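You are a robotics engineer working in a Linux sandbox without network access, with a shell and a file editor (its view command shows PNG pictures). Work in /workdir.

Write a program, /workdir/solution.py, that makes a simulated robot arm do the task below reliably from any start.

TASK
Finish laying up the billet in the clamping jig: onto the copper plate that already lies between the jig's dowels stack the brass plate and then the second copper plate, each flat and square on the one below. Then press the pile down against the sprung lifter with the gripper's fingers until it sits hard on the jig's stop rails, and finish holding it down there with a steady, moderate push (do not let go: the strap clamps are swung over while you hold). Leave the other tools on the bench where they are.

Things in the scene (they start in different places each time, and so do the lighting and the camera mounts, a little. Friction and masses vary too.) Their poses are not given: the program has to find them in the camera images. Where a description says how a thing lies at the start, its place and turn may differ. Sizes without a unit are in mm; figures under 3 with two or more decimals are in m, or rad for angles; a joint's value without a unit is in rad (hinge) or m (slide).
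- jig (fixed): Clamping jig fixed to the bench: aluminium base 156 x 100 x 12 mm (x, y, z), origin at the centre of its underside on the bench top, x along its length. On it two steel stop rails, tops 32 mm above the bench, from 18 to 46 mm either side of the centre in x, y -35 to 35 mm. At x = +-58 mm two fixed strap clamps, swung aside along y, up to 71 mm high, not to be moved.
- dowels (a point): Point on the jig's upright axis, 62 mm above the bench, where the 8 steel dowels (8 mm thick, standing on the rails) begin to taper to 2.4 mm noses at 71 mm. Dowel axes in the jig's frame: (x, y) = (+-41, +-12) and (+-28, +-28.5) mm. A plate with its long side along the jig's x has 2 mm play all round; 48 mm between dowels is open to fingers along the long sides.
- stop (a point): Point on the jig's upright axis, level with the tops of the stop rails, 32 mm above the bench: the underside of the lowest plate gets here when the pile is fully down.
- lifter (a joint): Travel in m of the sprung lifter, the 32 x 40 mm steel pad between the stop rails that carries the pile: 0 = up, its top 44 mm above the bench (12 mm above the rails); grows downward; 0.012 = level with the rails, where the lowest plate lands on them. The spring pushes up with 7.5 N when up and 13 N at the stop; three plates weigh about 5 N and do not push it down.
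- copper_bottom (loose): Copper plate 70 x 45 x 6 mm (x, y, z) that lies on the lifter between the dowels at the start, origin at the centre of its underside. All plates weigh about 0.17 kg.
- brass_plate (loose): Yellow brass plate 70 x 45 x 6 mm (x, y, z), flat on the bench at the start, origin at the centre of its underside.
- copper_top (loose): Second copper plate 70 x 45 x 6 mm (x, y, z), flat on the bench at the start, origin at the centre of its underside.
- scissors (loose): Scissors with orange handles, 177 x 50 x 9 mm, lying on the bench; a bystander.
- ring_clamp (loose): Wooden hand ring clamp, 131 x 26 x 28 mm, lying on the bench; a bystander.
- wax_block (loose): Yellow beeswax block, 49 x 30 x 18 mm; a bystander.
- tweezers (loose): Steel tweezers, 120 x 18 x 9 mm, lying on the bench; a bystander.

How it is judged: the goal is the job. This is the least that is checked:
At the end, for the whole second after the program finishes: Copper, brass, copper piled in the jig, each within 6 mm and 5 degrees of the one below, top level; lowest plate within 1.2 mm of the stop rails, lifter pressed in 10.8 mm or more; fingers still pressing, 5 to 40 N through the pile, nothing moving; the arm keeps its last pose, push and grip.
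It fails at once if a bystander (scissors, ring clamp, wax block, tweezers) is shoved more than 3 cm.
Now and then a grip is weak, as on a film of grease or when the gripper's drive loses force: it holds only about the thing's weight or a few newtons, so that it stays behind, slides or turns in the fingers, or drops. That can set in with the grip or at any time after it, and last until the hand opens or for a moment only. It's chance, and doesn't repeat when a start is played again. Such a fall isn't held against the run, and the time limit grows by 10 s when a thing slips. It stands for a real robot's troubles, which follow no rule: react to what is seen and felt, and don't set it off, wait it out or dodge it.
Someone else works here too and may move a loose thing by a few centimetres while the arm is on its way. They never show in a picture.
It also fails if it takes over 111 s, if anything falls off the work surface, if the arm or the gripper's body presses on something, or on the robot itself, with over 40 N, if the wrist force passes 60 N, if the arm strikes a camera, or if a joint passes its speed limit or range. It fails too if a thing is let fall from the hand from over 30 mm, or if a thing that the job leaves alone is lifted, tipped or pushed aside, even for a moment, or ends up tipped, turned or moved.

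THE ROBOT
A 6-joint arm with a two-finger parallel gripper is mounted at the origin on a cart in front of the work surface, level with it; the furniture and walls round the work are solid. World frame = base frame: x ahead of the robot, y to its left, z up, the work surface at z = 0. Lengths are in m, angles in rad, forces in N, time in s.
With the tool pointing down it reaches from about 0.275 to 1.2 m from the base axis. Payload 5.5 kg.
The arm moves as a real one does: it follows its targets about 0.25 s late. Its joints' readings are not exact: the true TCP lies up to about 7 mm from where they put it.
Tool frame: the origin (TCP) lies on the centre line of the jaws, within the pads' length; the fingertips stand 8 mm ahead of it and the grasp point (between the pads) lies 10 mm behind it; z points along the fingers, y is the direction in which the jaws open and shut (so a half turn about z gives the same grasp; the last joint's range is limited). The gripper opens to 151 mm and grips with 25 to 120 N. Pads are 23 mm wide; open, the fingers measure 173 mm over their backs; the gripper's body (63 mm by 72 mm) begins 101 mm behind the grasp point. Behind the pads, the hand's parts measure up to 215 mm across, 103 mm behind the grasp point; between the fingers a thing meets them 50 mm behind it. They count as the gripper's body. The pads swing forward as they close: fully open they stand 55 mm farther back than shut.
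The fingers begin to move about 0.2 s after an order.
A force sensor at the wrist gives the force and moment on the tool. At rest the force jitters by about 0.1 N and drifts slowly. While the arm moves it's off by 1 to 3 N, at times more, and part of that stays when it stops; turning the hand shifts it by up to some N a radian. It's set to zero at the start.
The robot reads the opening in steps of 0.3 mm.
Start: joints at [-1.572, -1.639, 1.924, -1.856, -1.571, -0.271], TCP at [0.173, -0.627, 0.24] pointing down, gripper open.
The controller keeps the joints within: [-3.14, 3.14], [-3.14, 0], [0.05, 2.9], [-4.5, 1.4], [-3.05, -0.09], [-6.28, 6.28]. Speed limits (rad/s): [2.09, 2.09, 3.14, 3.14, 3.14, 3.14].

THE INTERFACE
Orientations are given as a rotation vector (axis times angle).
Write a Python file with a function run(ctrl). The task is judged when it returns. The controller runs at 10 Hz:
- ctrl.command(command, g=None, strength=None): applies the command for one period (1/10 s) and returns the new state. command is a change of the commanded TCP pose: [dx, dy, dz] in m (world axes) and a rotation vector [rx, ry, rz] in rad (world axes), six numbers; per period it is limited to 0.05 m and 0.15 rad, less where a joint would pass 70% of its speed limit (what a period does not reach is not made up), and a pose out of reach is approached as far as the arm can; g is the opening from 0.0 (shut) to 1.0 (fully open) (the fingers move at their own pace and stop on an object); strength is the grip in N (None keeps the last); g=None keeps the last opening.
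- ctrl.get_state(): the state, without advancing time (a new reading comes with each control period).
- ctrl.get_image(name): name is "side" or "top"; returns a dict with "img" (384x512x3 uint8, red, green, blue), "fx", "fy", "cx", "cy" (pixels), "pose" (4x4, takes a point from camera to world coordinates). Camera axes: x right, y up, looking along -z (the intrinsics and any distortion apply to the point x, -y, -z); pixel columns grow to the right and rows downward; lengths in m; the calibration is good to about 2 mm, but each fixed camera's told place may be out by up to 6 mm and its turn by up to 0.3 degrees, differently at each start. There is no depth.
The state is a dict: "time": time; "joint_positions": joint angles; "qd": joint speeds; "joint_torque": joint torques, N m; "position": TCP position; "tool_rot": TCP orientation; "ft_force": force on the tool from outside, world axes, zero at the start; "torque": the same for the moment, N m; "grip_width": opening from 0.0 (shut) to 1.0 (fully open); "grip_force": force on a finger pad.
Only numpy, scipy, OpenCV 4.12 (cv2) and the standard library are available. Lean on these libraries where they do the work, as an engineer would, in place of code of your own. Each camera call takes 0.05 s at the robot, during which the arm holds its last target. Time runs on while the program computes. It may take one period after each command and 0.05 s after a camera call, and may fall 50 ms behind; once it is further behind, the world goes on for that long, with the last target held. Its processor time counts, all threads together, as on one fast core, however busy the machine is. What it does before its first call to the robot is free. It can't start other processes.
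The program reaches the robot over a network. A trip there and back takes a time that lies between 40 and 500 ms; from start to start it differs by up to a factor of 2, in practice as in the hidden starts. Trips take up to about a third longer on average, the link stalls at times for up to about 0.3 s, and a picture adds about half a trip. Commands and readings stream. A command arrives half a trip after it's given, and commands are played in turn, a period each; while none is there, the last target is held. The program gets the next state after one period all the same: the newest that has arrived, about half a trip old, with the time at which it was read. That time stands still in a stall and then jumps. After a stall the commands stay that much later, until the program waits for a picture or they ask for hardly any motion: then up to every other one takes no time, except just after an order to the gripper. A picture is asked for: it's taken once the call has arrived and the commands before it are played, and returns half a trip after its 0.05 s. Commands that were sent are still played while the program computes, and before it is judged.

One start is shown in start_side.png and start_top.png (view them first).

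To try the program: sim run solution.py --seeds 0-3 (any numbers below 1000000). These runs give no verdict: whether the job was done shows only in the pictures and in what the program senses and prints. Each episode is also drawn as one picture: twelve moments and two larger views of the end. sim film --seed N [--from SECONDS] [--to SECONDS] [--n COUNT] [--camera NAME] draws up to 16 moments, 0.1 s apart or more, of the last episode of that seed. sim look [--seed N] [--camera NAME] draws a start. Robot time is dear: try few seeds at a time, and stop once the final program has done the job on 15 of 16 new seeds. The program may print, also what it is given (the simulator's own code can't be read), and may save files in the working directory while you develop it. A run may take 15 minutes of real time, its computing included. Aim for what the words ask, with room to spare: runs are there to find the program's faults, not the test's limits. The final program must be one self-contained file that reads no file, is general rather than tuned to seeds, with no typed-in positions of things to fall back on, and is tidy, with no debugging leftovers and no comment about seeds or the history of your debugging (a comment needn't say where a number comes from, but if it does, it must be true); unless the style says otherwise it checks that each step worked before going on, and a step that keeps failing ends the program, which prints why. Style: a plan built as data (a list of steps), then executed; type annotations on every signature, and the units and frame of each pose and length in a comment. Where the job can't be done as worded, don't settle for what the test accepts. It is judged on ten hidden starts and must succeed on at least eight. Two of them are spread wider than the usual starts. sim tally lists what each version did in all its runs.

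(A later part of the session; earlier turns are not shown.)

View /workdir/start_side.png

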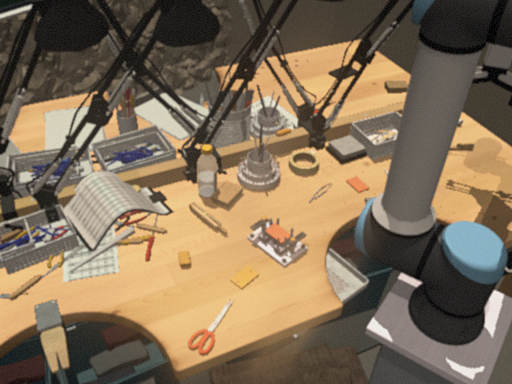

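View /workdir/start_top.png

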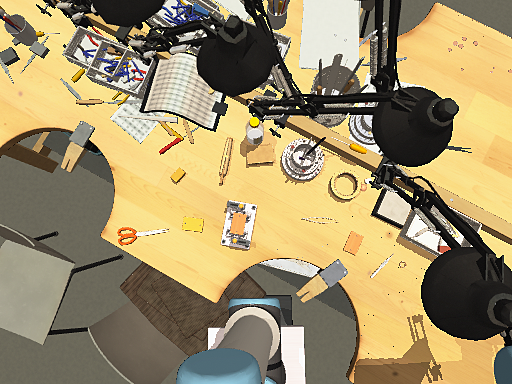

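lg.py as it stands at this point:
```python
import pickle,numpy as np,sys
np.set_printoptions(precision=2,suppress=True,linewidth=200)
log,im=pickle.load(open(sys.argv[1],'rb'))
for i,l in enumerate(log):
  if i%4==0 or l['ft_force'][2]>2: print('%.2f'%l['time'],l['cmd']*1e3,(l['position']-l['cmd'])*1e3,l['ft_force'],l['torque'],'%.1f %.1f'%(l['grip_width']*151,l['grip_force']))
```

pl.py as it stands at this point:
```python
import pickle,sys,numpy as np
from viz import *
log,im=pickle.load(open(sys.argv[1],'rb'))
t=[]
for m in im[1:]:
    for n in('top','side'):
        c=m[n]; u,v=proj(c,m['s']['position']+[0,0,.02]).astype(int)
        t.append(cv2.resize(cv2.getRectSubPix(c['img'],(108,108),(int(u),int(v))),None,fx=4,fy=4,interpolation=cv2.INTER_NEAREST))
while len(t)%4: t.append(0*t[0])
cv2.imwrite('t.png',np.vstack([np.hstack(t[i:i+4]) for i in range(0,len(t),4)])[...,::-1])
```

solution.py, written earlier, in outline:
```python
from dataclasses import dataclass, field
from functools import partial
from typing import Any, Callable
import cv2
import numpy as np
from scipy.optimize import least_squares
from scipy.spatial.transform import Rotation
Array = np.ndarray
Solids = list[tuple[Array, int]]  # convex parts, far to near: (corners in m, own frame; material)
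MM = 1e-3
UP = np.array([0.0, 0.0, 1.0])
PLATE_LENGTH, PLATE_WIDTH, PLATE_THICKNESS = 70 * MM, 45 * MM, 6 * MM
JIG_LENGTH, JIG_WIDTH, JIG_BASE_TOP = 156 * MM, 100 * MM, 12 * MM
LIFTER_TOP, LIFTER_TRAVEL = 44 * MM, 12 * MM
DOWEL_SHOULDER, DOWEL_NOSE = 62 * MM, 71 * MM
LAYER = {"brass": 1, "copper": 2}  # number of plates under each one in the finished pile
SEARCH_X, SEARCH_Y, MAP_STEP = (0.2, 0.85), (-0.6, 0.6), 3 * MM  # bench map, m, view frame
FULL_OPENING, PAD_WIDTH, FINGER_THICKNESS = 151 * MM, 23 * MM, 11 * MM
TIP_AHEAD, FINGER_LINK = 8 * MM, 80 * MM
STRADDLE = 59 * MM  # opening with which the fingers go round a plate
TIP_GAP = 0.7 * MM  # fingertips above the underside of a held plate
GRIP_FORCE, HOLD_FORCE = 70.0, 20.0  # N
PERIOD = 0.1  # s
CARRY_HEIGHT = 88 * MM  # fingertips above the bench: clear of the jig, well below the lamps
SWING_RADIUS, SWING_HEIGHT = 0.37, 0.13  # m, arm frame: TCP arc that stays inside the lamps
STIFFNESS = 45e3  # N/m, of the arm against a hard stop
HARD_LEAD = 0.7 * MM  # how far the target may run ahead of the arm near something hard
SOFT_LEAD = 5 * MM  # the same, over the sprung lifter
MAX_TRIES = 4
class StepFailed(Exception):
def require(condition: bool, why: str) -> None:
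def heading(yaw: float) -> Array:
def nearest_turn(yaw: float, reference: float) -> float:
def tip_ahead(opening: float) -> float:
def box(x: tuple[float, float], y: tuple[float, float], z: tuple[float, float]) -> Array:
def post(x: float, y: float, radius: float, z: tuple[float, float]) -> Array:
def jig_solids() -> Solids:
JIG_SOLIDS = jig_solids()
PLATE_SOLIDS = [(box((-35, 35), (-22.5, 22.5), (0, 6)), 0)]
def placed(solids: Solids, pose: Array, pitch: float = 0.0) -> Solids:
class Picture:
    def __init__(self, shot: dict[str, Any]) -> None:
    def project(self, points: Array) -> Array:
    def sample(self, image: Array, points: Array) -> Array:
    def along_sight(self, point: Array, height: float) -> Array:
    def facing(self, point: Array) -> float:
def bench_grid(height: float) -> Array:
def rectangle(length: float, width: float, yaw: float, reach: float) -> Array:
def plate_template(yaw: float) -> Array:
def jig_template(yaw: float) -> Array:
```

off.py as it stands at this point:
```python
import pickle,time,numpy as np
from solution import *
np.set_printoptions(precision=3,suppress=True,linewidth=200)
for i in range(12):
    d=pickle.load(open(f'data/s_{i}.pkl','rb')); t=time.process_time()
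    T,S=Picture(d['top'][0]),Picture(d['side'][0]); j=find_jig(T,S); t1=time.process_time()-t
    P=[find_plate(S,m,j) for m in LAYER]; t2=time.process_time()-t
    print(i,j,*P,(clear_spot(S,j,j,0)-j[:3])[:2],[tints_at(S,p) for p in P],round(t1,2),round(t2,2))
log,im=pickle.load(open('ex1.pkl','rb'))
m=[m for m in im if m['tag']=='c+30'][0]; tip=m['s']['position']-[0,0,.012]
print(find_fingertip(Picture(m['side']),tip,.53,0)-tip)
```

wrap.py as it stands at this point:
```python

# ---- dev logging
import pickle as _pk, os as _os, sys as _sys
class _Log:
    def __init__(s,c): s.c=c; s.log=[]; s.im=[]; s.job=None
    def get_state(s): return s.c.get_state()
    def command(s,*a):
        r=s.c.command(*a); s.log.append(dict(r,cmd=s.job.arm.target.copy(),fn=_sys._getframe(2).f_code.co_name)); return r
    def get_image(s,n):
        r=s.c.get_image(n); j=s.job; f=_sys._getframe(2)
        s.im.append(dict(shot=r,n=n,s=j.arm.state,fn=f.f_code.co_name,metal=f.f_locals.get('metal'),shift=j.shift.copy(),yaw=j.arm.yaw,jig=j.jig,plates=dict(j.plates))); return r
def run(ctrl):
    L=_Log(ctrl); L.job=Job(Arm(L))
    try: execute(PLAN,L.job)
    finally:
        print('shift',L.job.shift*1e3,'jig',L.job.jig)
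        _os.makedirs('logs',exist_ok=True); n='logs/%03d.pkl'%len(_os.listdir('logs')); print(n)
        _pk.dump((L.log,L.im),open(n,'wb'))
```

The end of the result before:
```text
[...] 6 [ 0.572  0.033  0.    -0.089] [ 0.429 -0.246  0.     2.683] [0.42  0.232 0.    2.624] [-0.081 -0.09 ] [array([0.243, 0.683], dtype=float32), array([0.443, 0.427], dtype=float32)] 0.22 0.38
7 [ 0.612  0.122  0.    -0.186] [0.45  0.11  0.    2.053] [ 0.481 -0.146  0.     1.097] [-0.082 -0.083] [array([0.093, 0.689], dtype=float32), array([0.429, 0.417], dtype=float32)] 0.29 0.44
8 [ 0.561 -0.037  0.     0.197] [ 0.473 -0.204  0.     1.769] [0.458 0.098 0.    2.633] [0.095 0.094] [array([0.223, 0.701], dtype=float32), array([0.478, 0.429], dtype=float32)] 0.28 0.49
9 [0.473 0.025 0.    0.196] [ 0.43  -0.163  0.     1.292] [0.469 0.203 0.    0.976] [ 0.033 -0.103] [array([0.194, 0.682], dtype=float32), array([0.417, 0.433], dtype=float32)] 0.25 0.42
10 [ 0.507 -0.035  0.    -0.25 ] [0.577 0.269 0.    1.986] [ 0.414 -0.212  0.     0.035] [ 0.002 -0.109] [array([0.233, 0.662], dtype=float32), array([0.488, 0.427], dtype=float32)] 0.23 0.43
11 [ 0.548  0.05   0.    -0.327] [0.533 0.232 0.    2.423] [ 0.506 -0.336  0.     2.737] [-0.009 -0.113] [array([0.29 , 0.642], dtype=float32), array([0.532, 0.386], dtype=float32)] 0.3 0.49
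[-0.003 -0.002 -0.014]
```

```bash
cd /workdir; cat >> off.py <<'E'
for i in range(12):
    S=Picture(pickle.load(open(f'data/s_{i}.pkl','rb'))['side'][0]); print(np.median(S.sample(S.tint["brass"], bench_grid(0.0)[::4, ::4])),end=' ')
E
python3 off.py | tail -1; sed -i 's/wood > 0.2)/wood > 0.1)/' solution.py; cat solution.py wrap.py > dev.py; sim run dev.py --seeds 0-1
```

```text
0.3701561 0.41037917 0.380804 0.37214002 0.39556256 0.41526648 0.35692662 0.35850018 0.41389477 0.37050813 0.40163547 0.36731285 seed 0: ran (52.55 s, 0.42 s of it while the program computed)
  peaks (forces smoothed over 0.04 s; joint_speed as a share of its limit): {'wrist_N': 20.64, 'joint_speed': 0.44}
  printed:
      0.0 s  survey
      0.0 s  swing in
      4.6 s  sight fingers
      6.7 s  feel height
     13.9 s  pick brass
      failed: the fingers shut to 40.8 mm, not on the plate
     24.1 s  pick brass
      failed: the fingers shut to 40.8 mm, not on the plate
     33.3 s  pick brass
      failed: the fingers shut to 40.8 mm, not on the plate
     42.2 s  pick brass
      failed: the fingers shut to 40.8 mm, not on the plate
    Giving up: 'pick brass' failed 4 times; the fingers shut to 40.8 mm, not on the plate.
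    shift [  8.50526225 -12.75301703   4.64774928] jig [ 0.54311451 -0.07247209  0.         -0.34468085]
    logs/001.pkl
seed 1: ran (47.74 s, 0.33 s of it while the program computed)
  peaks (forces smoothed over 0.04 s; joint_speed as a share of its limit): {'wrist_N': 23.55, 'joint_speed': 0.38}
  printed:
      0.0 s  survey
      0.0 s  swing in
      4.6 s  sight fingers
      6.6 s  feel height
     14.0 s  pick brass
      failed: the brass plate is no longer between the fingers
     18.2 s  pick brass
      failed: the fingers shut to 40.8 mm, not on the plate
     27.8 s  pick brass
      failed: the fingers shut to 40.8 mm, not on the plate
     37.0 s  pick brass
      failed: the fingers shut to 40.8 mm, not on the plate
    Giving up: 'pick brass' failed 4 times; the fingers shut to 40.8 mm, not on the plate.
    shift [1.77023903 4.64125343 4.2743787 ] jig [ 0.47981273 -0.07605523  0.          0.31194864]
    logs/000.pkl
seed 0 drawn, picture: /workdir/pics/film_16_0.png
seed 1 drawn, picture: /workdir/pics/film_16_1.png
2 run
```

```bash
cd /workdir; sed -i 's/wood > 0.1)/wood > 0.16)/' solution.py; cat > lg.py <<'E'
import pickle,numpy as np,sys
np.set_printoptions(precision=2,suppress=True,linewidth=200)
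log,im=pickle.load(open('logs/%03d.pkl'%int(sys.argv[1]),'rb')); a,b=map(float,sys.argv[2:4]); k=int(sys.argv[4]) if len(sys.argv)>4 else 1
for l in log[::k]:
  if a<=l['time']<=b: print('%.2f'%l['time'],l['fn'][:6],l['position']*1e3,(l['position']-l['cmd'])*1e3,l['ft_force'],l['torque'],'%.1f %.1f'%(l['grip_width']*151,l['grip_force']))
E
cat > pl.py <<'E'
import pickle,sys,numpy as np,cv2
from solution import *
t=[]
for k in sys.argv[2:]:
  log,im=pickle.load(open('logs/%03d.pkl'%int(k),'rb'))
  for m in im[2:]:
    if sys.argv[1]!='all' and m['fn'] not in sys.argv[1]: continue
    P=Picture(m['shot']); p=m['s']['position']-m['shift']; p[2]*=.5; u,v=P.project(p).astype(int)
    a=cv2.resize(cv2.getRectSubPix(m['shot']['img'],(72,72),(int(u),int(v))),None,fx=4,fy=4,interpolation=cv2.INTER_NEAREST)
    cv2.putText(a,f"{k} {m['fn'][:8]} {m['s']['time']:.1f}",(2,14),0,.5,(0,0,255),2); t.append(a)
while len(t)%6: t.append(0*t[0])
cv2.imwrite('t.png',np.vstack([np.hstack(t[i:i+6]) for i in range(0,len(t),6)])[...,::-1])
E
python3 lg.py 1 9.5 24.5; python3 pl.py all 0 1
```

View /workdir/t.png

```text
9.51 move [554.45 -90.47  88.44] [ 0.09 -0.07 17.  ] [-0.77  0.01 -0.24] [ 0.01 -0.01  0.  ] 0.0 0.0
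9.61 move [554.46 -90.46  83.92] [ 0.1  -0.06 13.92] [ 0.19 -0.53  1.02] [0.   0.01 0.01] 0.0 0.0
9.71 settle [554.4  -90.42  79.26] [ 0.04 -0.03  9.26] [-0.9  -0.42 -0.51] [-0.01  0.01  0.  ] -0.0 0.0
9.81 settle [554.36 -90.41  75.37] [ 0.   -0.02  5.38] [-0.65 -0.4  -0.16] [ 0.   -0.01 -0.  ] 0.0 0.0
9.91 settle [554.32 -90.39  72.76] [-0.03  0.    2.76] [-0.8   0.09 -0.1 ] [ 0.01 -0.    0.  ] -0.0 0.0
10.01 settle [554.33 -90.41  71.36] [-0.03 -0.02  1.36] [-0.99 -0.16 -0.23] [-0.    0.01  0.  ] 0.0 0.0
10.11 settle [554.33 -90.41  70.64] [-0.03 -0.01  0.64] [-0.75 -0.11  0.24] [0.01 0.01 0.01] 0.0 0.0
10.21 settle [554.35 -90.4   70.31] [-0.01 -0.01  0.31] [-0.75  0.04  0.15] [0.01 0.   0.01] 0.0 0.0
10.31 tare [554.35 -90.41  70.15] [-0.   -0.02  0.15] [-0.58 -0.29  0.11] [0.   0.   0.01] 0.0 0.0
10.41 tare [554.36 -90.41  70.07] [ 0.01 -0.01  0.07] [-0.72 -0.09  0.3 ] [ 0.01  0.01 -0.  ] 0.0 0.0
10.51 tare [554.38 -90.42  70.05] [ 0.02 -0.02  0.06] [-0.57 -0.04  0.3 ] [0.02 0.01 0.01] 0.0 0.0
10.61 creep [554.35 -90.41  70.02] [-0.01 -0.01  1.69] [-0.64 -0.16  0.18] [0.01 0.01 0.01] 0.0 0.0
10.71 creep [554.36 -90.4   70.01] [ 0.01 -0.01  3.35] [-0.61 -0.14  0.22] [ 0.01 -0.    0.  ] -0.0 0.0
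10.81 creep [554.41 -90.43  69.77] [ 0.05 -0.04  4.76] [-0.76 -0.33  0.51] [0.01 0.01 0.  ] 0.0 0.0
10.91 creep [554.4  -90.41  68.87] [ 0.04 -0.01  4.1 ] [-0.24 -0.16  0.31] [0.01 0.01 0.  ] 0.0 0.0
11.01 creep [554.39 -90.42  67.65] [ 0.03 -0.03  3.78] [-0.52 -0.06 -0.08] [0.01 0.   0.  ] 0.0 0.0
11.11 creep [554.33 -90.4   66.4 ] [-0.03 -0.01  3.75] [-0.78 -0.39 -0.44] [0.01 0.01 0.  ] 0.0 0.0
11.21 creep [554.34 -90.39  65.45] [-0.01  0.01  4.05] [-0.96  0.22 -0.53] [ 0.01  0.01 -0.  ] 0.0 0.0
11.31 creep [554.36 -90.4   64.52] [ 0.01 -0.01  4.07] [-1.11 -0.37 -0.24] [0.01 0.02 0.01] 0.0 0.0
11.41 creep [554.38 -90.42  63.46] [ 0.02 -0.03  3.95] [-0.76 -0.45 -0.58] [0.01 0.01 0.01] 0.0 0.0
11.51 creep [554.42 -90.43  62.43] [ 0.06 -0.04  3.96] [-1.74  0.46  4.92] [0.2  0.38 0.01] 0.0 2.7
11.61 move [554.65 -90.54  61.65] [ 0.28 -0.14  1.64] [-2.16  0.55  5.78] [0.23 0.45 0.  ] 0.0 2.9
11.71 move [554.7  -90.57  60.69] [ 0.3  -0.14 -2.19] [-1.91  0.53  6.31] [0.25 0.47 0.01] 0.0 3.1
11.81 move [554.69 -90.57  60.11] [ 0.27 -0.13 -4.31] [-1.63  0.53  6.13] [ 0.23  0.4  -0.  ] 0.0 3.2
11.91 touch_ [554.66 -90.55  60.64] [ 0.24 -0.12 -3.79] [-1.43  0.56  5.92] [0.27 0.49 0.01] 0.0 3.0
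12.01 touch_ [554.68 -90.54  61.95] [ 0.26 -0.11 -2.48] [-1.51  0.16  4.69] [0.23 0.41 0.  ] 0.0 2.7
12.11 touch_ [554.55 -90.49  63.02] [ 0.13 -0.06 -1.41] [-0.41 -0.12 -0.23] [0.02 0.01 0.  ] 0.0 0.0
12.21 settle [554.45 -90.45  63.66] [ 0.03 -0.02 -0.76] [-0.53 -0.19 -0.14] [0.01 0.01 0.  ] 0.0 0.0
12.31 settle [554.44 -90.45  64.07] [ 0.02 -0.02 -0.36] [-0.65  0.11 -0.29] [0.02 0.   0.  ] 0.0 0.0
12.41 settle [554.43 -90.45  64.25] [ 0.01 -0.02 -0.17] [-0.9   0.26 -0.3 ] [ 0.02 -0.   -0.  ] 0.0 0.0
12.51 creep [554.43 -90.45  64.36] [ 0.01 -0.02  0.33] [-0.59  0.36 -0.25] [ 0.01 -0.    0.  ] -0.0 0.0
12.61 creep [554.39 -90.44  64.39] [-0.02 -0.01  0.76] [-0.61  0.18 -0.21] [ 0.02  0.   -0.  ] 0.0 0.0
12.71 creep [554.44 -90.45  64.36] [ 0.02 -0.02  1.13] [-0.57  0.13 -0.15] [0.02 0.01 0.01] 0.0 0.0
12.81 creep [554.43 -90.45  64.16] [ 0.02 -0.02  1.  ] [-0.39  0.52 -0.18] [ 0.02 -0.01  0.01] 0.0 0.0
12.91 creep [554.43 -90.46  63.87] [ 0.01 -0.02  0.92] [-0.48  0.05 -0.24] [ 0.01 -0.    0.01] 0.0 0.0
13.01 creep [554.43 -90.44  63.56] [ 0.01 -0.01  0.89] [-0.28 -0.17 -0.09] [ 0.02 -0.    0.  ] 0.0 0.0
13.11 creep [554.43 -90.45  63.36] [ 0.02 -0.01  1.  ] [-0.33  0.19 -0.11] [0.01 0.   0.01] 0.0 0.0
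13.21 creep [554.42 -90.45  63.11] [ 0.   -0.02  0.95] [-0.34 -0.03  0.01] [ 0.01 -0.    0.01] -0.0 0.0
13.31 creep [554.42 -90.43  62.86] [0.01 0.   0.95] [-0.41 -0.13 -0.17] [ 0.01 -0.    0.  ] 0.0 0.0
13.41 creep [554.44 -90.45  62.65] [ 0.02 -0.02  0.99] [-1.19  0.12  1.77] [0.11 0.21 0.  ] 0.0 0.9
13.51 move [554.59 -90.53  62.55] [ 0.18 -0.1  -2.81] [-1.88  0.66  4.95] [0.22 0.4  0.01] 0.0 2.5
13.61 move [554.72 -90.6   62.47] [  0.31  -0.17 -11.73] [-1.82  0.61  5.36] [0.23 0.41 0.01] 0.0 2.7
13.71 move [554.56 -90.52  62.78] [  0.15  -0.09 -21.96] [-0.94 -0.1  -0.58] [0.01 0.01 0.  ] 0.0 0.0
13.81 move [554.3  -90.38  65.16] [ -0.11   0.05 -28.41] [-1.11 -0.3  -0.44] [0.02 0.   0.01] 0.0 0.0
13.91 move [554.35 -90.41  70.74] [ -0.07   0.02 -26.53] [-1.21 -0.31 -0.3 ] [0.02 0.01 0.01] 0.0 0.0
14.01 move [554.48 -90.46  78.37] [  0.46   0.87 -18.89] [-0.85 -0.04  0.52] [ 0.01 -0.    0.  ] 0.0 0.0
14.11 move [554.59 -90.55  85.9 ] [  1.75   3.36 -11.31] [-0.58  0.2   0.91] [ 0.02 -0.   -0.  ] 0.0 0.0
14.21 move [554.57 -90.76  91.34] [ 3.59  7.26 -5.8 ] [-0.24  0.15  0.5 ] [ 0.04 -0.01  0.01] 0.0 0.0
14.31 move [554.18 -91.46  94.37] [ 5.67 12.   -2.69] [-0.81  0.58  0.4 ] [ 0.06 -0.    0.01] 7.5 0.0
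14.41 move [553.31 -93.23  95.87] [ 7.79 16.86 -1.08] [ 0.23 -0.26  0.06] [ 0.05 -0.02  0.  ] 23.7 0.0
14.51 move [551.88 -96.27  96.54] [ 9.82 21.46 -0.28] [-0.45  0.44  1.23] [ 0.07 -0.01  0.  ] 39.7 0.0
14.61 move [ 549.91 -100.61   96.83] [11.7  25.6   0.15] [-0.29 -0.29  0.42] [ 0.05 -0.01 -0.  ] 55.6 0.0
14.71 move [ 547.4  -106.2    96.91] [13.33 29.17  0.38] [-0.91  0.16  0.04] [0.05 0.01 0.02] 58.9 0.0
14.81 move [ 544.36 -112.88   96.83] [14.67 32.15  0.46] [-0.25  1.05  1.22] [ 0.04 -0.01  0.01] 58.9 0.0
14.91 move [ 540.95 -120.54   96.77] [15.78 34.49  0.56] [-1.77 -1.08 -1.21] [ 0.03 -0.01  0.01] 58.9 0.0
15.01 move [ 537.13 -128.98   96.63] [16.57 36.22  0.59] [-1.4  -0.96 -0.8 ] [ 0.02 -0.01  0.  ] 58.9 0.0
15.11 move [ 533.07 -138.08   96.48] [17.11 37.28  0.61] [-1.42  0.94  1.13] [0.01 0.01 0.01] 58.9 0.0
15.21 move [ 528.78 -147.64   96.36] [17.35 37.72  0.65] [-1.2  -0.59  0.43] [0.01 0.   0.01] 58.9 0.0
15.31 move [ 524.33 -157.48   96.18] [17.28 37.54  0.63] [-2.03 -0.26 -1.06] [-0.01 -0.   -0.  ] 58.9 0.0
15.41 move [ 519.81 -167.46   96.  ] [16.9  36.72  0.61] [-0.62 -1.3   1.3 ] [-0.01  0.02  0.01] 58.9 0.0
15.51 move [ 515.32 -177.4    95.84] [16.25 35.26  0.58] [-0.63 -0.83  0.07] [-0.02  0.01  0.01] 58.9 0.0
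15.61 move [ 510.93 -187.15   95.71] [15.32 33.14  0.58] [ 0.76 -0.78  0.26] [-0.01  0.    0.  ] 58.9 0.0
15.71 move [ 506.65 -196.52   95.55] [14.04 30.41  0.52] [ 0.51 -0.76  1.28] [-0.02 -0.    0.01] 58.9 0.0
15.81 move [ 502.64 -205.33   95.39] [12.5  27.05  0.45] [-0.74 -0.5   0.44] [-0.04  0.02  0.01] 58.9 0.0
15.91 move [ 498.96 -213.45   95.28] [10.67 23.02  0.42] [ 0.25  0.24 -1.14] [-0.03  0.02  0.01] 58.9 0.0
16.01 move [ 495.66 -220.67   95.15] [ 8.54 18.39  0.32] [-1.46 -0.65  1.13] [-0.04  0.03  0.01] 58.9 0.0
16.11 move [ 492.8  -226.87   95.05] [ 6.09 13.09  0.24] [-0.53 -0.9   0.69] [-0.05  0.03  0.01] 58.9 0.0
16.21 settle [ 490.51 -231.85   94.96] [3.8  8.11 0.15] [-0.36 -1.85 -0.55] [-0.06  0.03  0.  ] 58.9 0.0
16.31 settle [ 488.83 -235.45   94.89] [2.12 4.51 0.08] [-0.81 -1.69  0.03] [-0.06  0.03  0.01] 58.9 0.0
16.41 settle [ 487.8  -237.65   94.84] [1.09 2.31 0.03] [-1.17 -1.35  0.06] [-0.05  0.02  0.01] 58.9 0.0
16.51 settle [ 487.27 -238.84   94.86] [0.56 1.12 0.05] [-0.11 -0.4  -0.13] [-0.03  0.    0.  ] 58.9 0.0
16.61 settle [ 486.96 -239.44   94.82] [0.25 0.51 0.01] [-0.23 -0.59 -0.36] [-0.02 -0.01  0.01] 58.9 0.0
16.98 move [ 486.73 -239.92   94.82] [-0.1  -0.35  0.01] [-0.47 -0.63 -0.39] [-0.02 -0.01 -0.  ] 58.9 0.0
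17.07 move [ 486.72 -239.97   94.82] [-0.33 -1.11  0.01] [-0.41 -0.54 -0.37] [-0.03 -0.    0.01] 58.9 0.0
17.18 move [ 486.76 -239.83   94.82] [-0.42 -1.36  0.01] [-0.41 -0.58 -0.28] [-0.02 -0.    0.01] 58.9 0.0
17.27 move [ 486.81 -239.63   94.81] [-0.37 -1.16  2.13] [-0.29 -0.78 -0.36] [-0.02 -0.01  0.  ] 58.9 0.0
17.38 move [ 486.95 -239.25   94.83] [-0.23 -0.78  7.92] [-0.43 -1.01 -0.54] [-0.03  0.01  0.01] 58.9 0.0
17.48 move [ 487.09 -238.91   94.46] [-0.09 -0.44 16.06] [-0.35 -0.85 -0.44] [-0.03  0.01  0.01] 58.9 0.0
17.57 move [ 487.2  -238.77   92.78] [ 0.02 -0.3  24.72] [-0.92 -0.64 -0.76] [-0.03 -0.    0.01] 58.9 0.0
17.68 move [ 487.29 -238.71   88.85] [ 0.11 -0.24 32.04] [-1.44 -0.21  0.03] [-0.02  0.02  0.01] 58.9 0.0
17.77 move [ 487.34 -238.7    82.51] [ 0.17 -0.23 36.95] [-1.02 -0.3  -0.08] [-0.01  0.01  0.01] 58.9 0.0
17.88 move [ 487.38 -238.68   74.13] [ 0.21 -0.21 38.9 ] [-0.07 -0.2  -0.4 ] [-0.02  0.01  0.01] 58.9 0.0
17.98 move [ 487.41 -238.71   64.4 ] [ 0.24 -0.25 37.69] [-1.15 -0.14  0.9 ] [-0.03  0.01  0.01] 58.9 0.0
18.07 move [ 487.41 -238.69   54.02] [ 0.24 -0.23 33.08] [-0.5   0.24  0.1 ] [-0.02 -0.01  0.01] 58.9 0.0
18.18 move [ 487.37 -238.66   43.86] [ 0.19 -0.19 25.05] [-0.84 -1.36 -1.19] [-0.02 -0.01  0.01] 58.9 0.0
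18.27 settle [ 487.31 -238.61   34.89] [ 0.14 -0.15 16.08] [-0.37 -1.13 -0.28] [-0.02 -0.01  0.01] 58.9 0.0
18.38 settle [ 487.23 -238.54   27.98] [ 0.05 -0.08  9.17] [-0.12 -0.6   0.59] [-0.03  0.    0.01] 58.9 0.0
18.48 settle [ 487.15 -238.46   23.46] [-0.02  0.    4.65] [-0.24 -0.87 -0.48] [-0.01 -0.01  0.02] 58.9 0.0
18.57 settle [ 487.15 -238.45   21.07] [-0.03  0.02  2.26] [-0.69 -0.67  0.31] [-0.02  0.    0.01] 58.9 0.0
18.68 settle [ 487.16 -238.48   19.88] [-0.01 -0.01  1.07] [-0.42 -0.67 -0.07] [-0.01 -0.    0.02] 58.9 0.0
19.04 move [ 487.18 -238.49   18.89] [-0.   -0.02  2.41] [-0.57 -0.95 -0.15] [-0.02  0.    0.01] 58.9 0.0
19.14 move [ 487.18 -238.47   18.84] [ 0.   -0.    6.69] [-0.6  -0.96 -0.05] [-0.01  0.   -0.  ] 58.9 0.0
19.24 move [ 487.22 -238.52   18.45] [ 0.04 -0.06  8.64] [-0.9  -0.65  0.23] [-0.02  0.01  0.01] 58.9 0.0
19.34 settle [ 487.25 -238.55   16.91] [ 0.07 -0.08  7.1 ] [-0.77 -1.12 -0.75] [-0.03  0.    0.01] 58.9 0.0
19.44 settle [ 487.22 -238.52   14.47] [ 0.04 -0.05  4.66] [-0.69 -0.61 -0.46] [-0.03  0.    0.01] 58.9 0.0
19.54 settle [ 487.16 -238.45   12.33] [-0.02  0.01  2.52] [-0.29 -0.82  0.08] [-0.01 -0.    0.01] 58.9 0.0
19.64 settle [ 487.17 -238.44   11.07] [-0.01  0.03  1.26] [-0.27 -0.12  0.14] [-0.   -0.01  0.01] 58.9 0.0
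19.74 settle [ 487.16 -238.45   10.41] [-0.02  0.02  0.6 ] [-0.55 -0.57  0.34] [-0.   -0.    0.01] 58.9 0.0
19.84 settle [ 487.17 -238.47   10.1 ] [-0.01  0.    0.29] [-0.4  -0.59  0.12] [-0.01  0.    0.01] 58.9 0.0
19.94 tare [ 487.18 -238.47    9.96] [-0.    0.    0.15] [-0.4  -0.57  0.27] [-0.02  0.    0.01] 58.9 0.0
20.04 tare [ 487.19 -238.48    9.88] [ 0.01 -0.02  0.07] [-0.46 -0.51  0.46] [-0.01  0.01  0.01] 58.9 0.0
20.14 tare [ 487.18 -238.49    9.85] [ 0.   -0.02  0.04] [-0.46 -0.61  0.43] [-0.01  0.01  0.01] 58.9 0.0
20.24 creep [ 487.19 -238.48    9.83] [ 0.01 -0.01  0.26] [-0.38 -0.48  0.42] [-0.01  0.01  0.01] 58.9 0.0
20.34 creep [ 487.18 -238.48    9.82] [ 0.01 -0.02  0.48] [-0.28 -0.6   0.38] [-0.01  0.    0.01] 58.9 0.0
20.44 creep [ 487.19 -238.5     9.79] [ 0.01 -0.03  0.67] [-0.23 -0.4   0.37] [-0.01  0.    0.  ] 58.9 0.0
20.54 creep [ 487.19 -238.48    9.67] [ 0.01 -0.02  0.58] [-0.25 -0.56  0.46] [-0.01 -0.01 -0.  ] 58.9 0.0
20.64 creep [ 487.18 -238.48    9.49] [ 0.01 -0.01  0.52] [-0.1  -0.76  0.17] [-0.   -0.01  0.01] 58.9 0.0
20.74 creep [ 487.2  -238.47    9.33] [ 0.02 -0.    0.54] [-0.36 -0.54  0.02] [-0.02 -0.01  0.01] 58.9 0.0
20.84 creep [ 487.18 -238.49    9.2 ] [ 0.01 -0.02  0.57] [-0.16 -0.63  0.3 ] [-0.02 -0.    0.01] 58.9 0.0
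20.94 creep [ 487.16 -238.46    9.04] [-0.01  0.01  0.54] [-0.39 -0.72  0.19] [-0.01 -0.01  0.  ] 58.9 0.0
21.04 creep [ 487.18 -238.49    8.92] [ 0.   -0.02  0.58] [-0.41 -0.57  0.21] [-0.01 -0.01  0.  ] 58.9 0.0
21.14 creep [ 487.19 -238.49    8.77] [ 0.01 -0.02  0.56] [-0.38 -0.45  0.34] [-0.01  0.    0.  ] 58.9 0.0
21.24 creep [ 487.2  -238.48    8.63] [ 0.02 -0.01  0.55] [-0.28 -0.59  0.36] [-0.    0.01  0.01] 58.9 0.0
21.34 creep [ 487.19 -238.48    8.48] [ 0.01 -0.01  0.56] [-0.37 -0.54  0.37] [-0.01  0.    0.  ] 58.9 0.0
21.44 creep [ 487.19 -238.51    8.35] [ 0.02 -0.04  0.56] [-0.47 -0.37  0.48] [-0.01 -0.    0.  ] 58.9 0.0
21.54 creep [ 487.18 -238.48    8.19] [-0.   -0.01  0.55] [-0.52 -0.37  0.35] [ 0.  0. -0.] 58.9 0.0
21.64 creep [ 487.19 -238.5     8.05] [ 0.01 -0.03  0.56] [-0.36 -0.26  0.08] [-0.01 -0.    0.01] 58.9 0.0
21.74 creep [ 487.18 -238.47    7.91] [0.01 0.   0.55] [-0.38 -0.44  0.08] [-0. -0.  0.] 58.9 0.0
21.84 creep [ 487.19 -238.47    7.76] [ 0.01 -0.    0.56] [-0.14 -0.27  0.27] [-0.  0.  0.] 58.9 0.0
21.94 creep [ 487.19 -238.49    7.63] [ 0.01 -0.02  0.57] [-0.29 -0.26  0.32] [-0. -0.  0.] 58.9 0.0
22.04 creep [ 487.19 -238.49    7.49] [ 0.01 -0.02  0.56] [-0.41 -0.37  0.24] [-0.   -0.01  0.01] 58.9 0.0
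22.14 creep [ 487.18 -238.48    7.33] [ 0.   -0.01  0.54] [-0.24 -0.32  0.21] [-0.01  0.    0.01] 58.9 0.0
22.24 creep [ 487.17 -238.48    7.19] [-0.   -0.02  0.56] [-0.51 -0.33  0.16] [0.   0.   0.01] 58.9 0.0
22.34 creep [ 487.19 -238.47    7.06] [0.01 0.   0.58] [-0.28 -0.25  0.1 ] [-0.01  0.    0.01] 58.9 0.0
22.44 creep [ 487.19 -238.47    6.9 ] [ 0.01 -0.01  0.54] [-0.39 -0.22  0.1 ] [-0.    0.    0.01] 58.9 0.0
22.54 creep [ 487.19 -238.48    6.76] [ 0.01 -0.01  0.56] [-0.31 -0.42  0.06] [-0. -0.  0.] 58.9 0.0
22.64 creep [ 487.17 -238.49    6.61] [-0.01 -0.02  0.55] [-0.61 -0.37  0.73] [0.03 0.01 0.01] 58.9 0.3
22.74 creep [ 487.25 -238.51    6.57] [ 0.07 -0.05  0.66] [-2.01  1.07  4.89] [0.58 0.5  0.04] 58.9 2.4
22.84 move [ 487.29 -238.54    6.52] [ 0.1  -0.06 -0.38] [-3.41  2.6   8.62] [1.1  0.99 0.08] 58.9 4.3
22.94 move [ 487.33 -238.56    6.47] [ 0.1  -0.05 -2.27] [-5.1   4.04 12.59] [1.62 1.46 0.13] 58.9 6.3
23.04 move [ 487.29 -238.54    6.5 ] [ 0.05 -0.03 -3.22] [-3.9   2.49  8.35] [1.1  1.14 0.08] 58.9 4.1
23.14 settle [ 487.18 -238.47    6.87] [-0.07  0.04 -2.86] [-0.43 -0.37 -0.03] [-0.01  0.    0.01] 58.9 0.0
23.24 settle [ 487.21 -238.5     7.8 ] [-0.04  0.01 -1.93] [-0.84 -0.51  0.13] [-0.01  0.01  0.  ] 58.9 0.0
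23.34 settle [ 487.24 -238.52    8.69] [-0.   -0.   -1.04] [-0.36 -0.41 -0.05] [-0.01 -0.    0.01] 58.9 0.0
23.44 settle [ 487.28 -238.56    9.23] [ 0.04 -0.04 -0.5 ] [-0.68 -0.29 -0.11] [-0.02  0.    0.01] 58.9 0.0
23.54 settle [ 487.24 -238.52    9.47] [-0.   -0.   -0.26] [-0.51 -0.33 -0.  ] [-0.02  0.01  0.  ] 58.9 0.0
23.64 set_op [ 487.26 -238.53    9.63] [ 0.02 -0.02 -0.1 ] [-0.6  -0.65 -0.14] [-0.01  0.    0.01] 58.9 0.0
23.74 set_op [ 487.27 -238.53    9.67] [ 0.02 -0.01 -0.05] [-0.55 -0.68 -0.17] [-0.02  0.    0.01] 58.9 0.0
23.84 set_op [ 487.24 -238.52    9.7 ] [-0.   -0.   -0.02] [-0.54 -0.71 -0.02] [-0.01  0.    0.01] 58.9 0.0
23.94 set_op [ 487.26 -238.52    9.73] [ 0.01 -0.01  0.  ] [-0.37 -0.67 -0.2 ] [-0.02  0.    0.01] 51.4 0.0
24.04 set_op [ 488.   -239.25   10.57] [ 0.76 -0.74  0.84] [-1.11  0.35 11.69] [ 0.45  0.43 -0.01] 40.8 72.2
24.14 set_op [ 487.99 -239.24   10.55] [ 0.74 -0.72  0.83] [-0.75 -0.12 12.39] [ 0.31  0.37 -0.  ] 40.8 72.2
24.24 move [ 487.98 -239.25   10.56] [ 0.74 -0.73 -1.62] [-0.63 -0.18 12.37] [ 0.3   0.37 -0.01] 40.8 72.2
24.34 move [ 487.99 -239.26   10.57] [ 0.74 -0.75 -8.26] [-0.52 -0.42 11.9 ] [ 0.24  0.3  -0.  ] 40.8 72.1
24.44 move [ 487.7  -238.98   10.69] [  0.45  -0.47 -17.95] [-0.16 -1.64  0.62] [-0.17 -0.13  0.02] 40.8 72.3
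```

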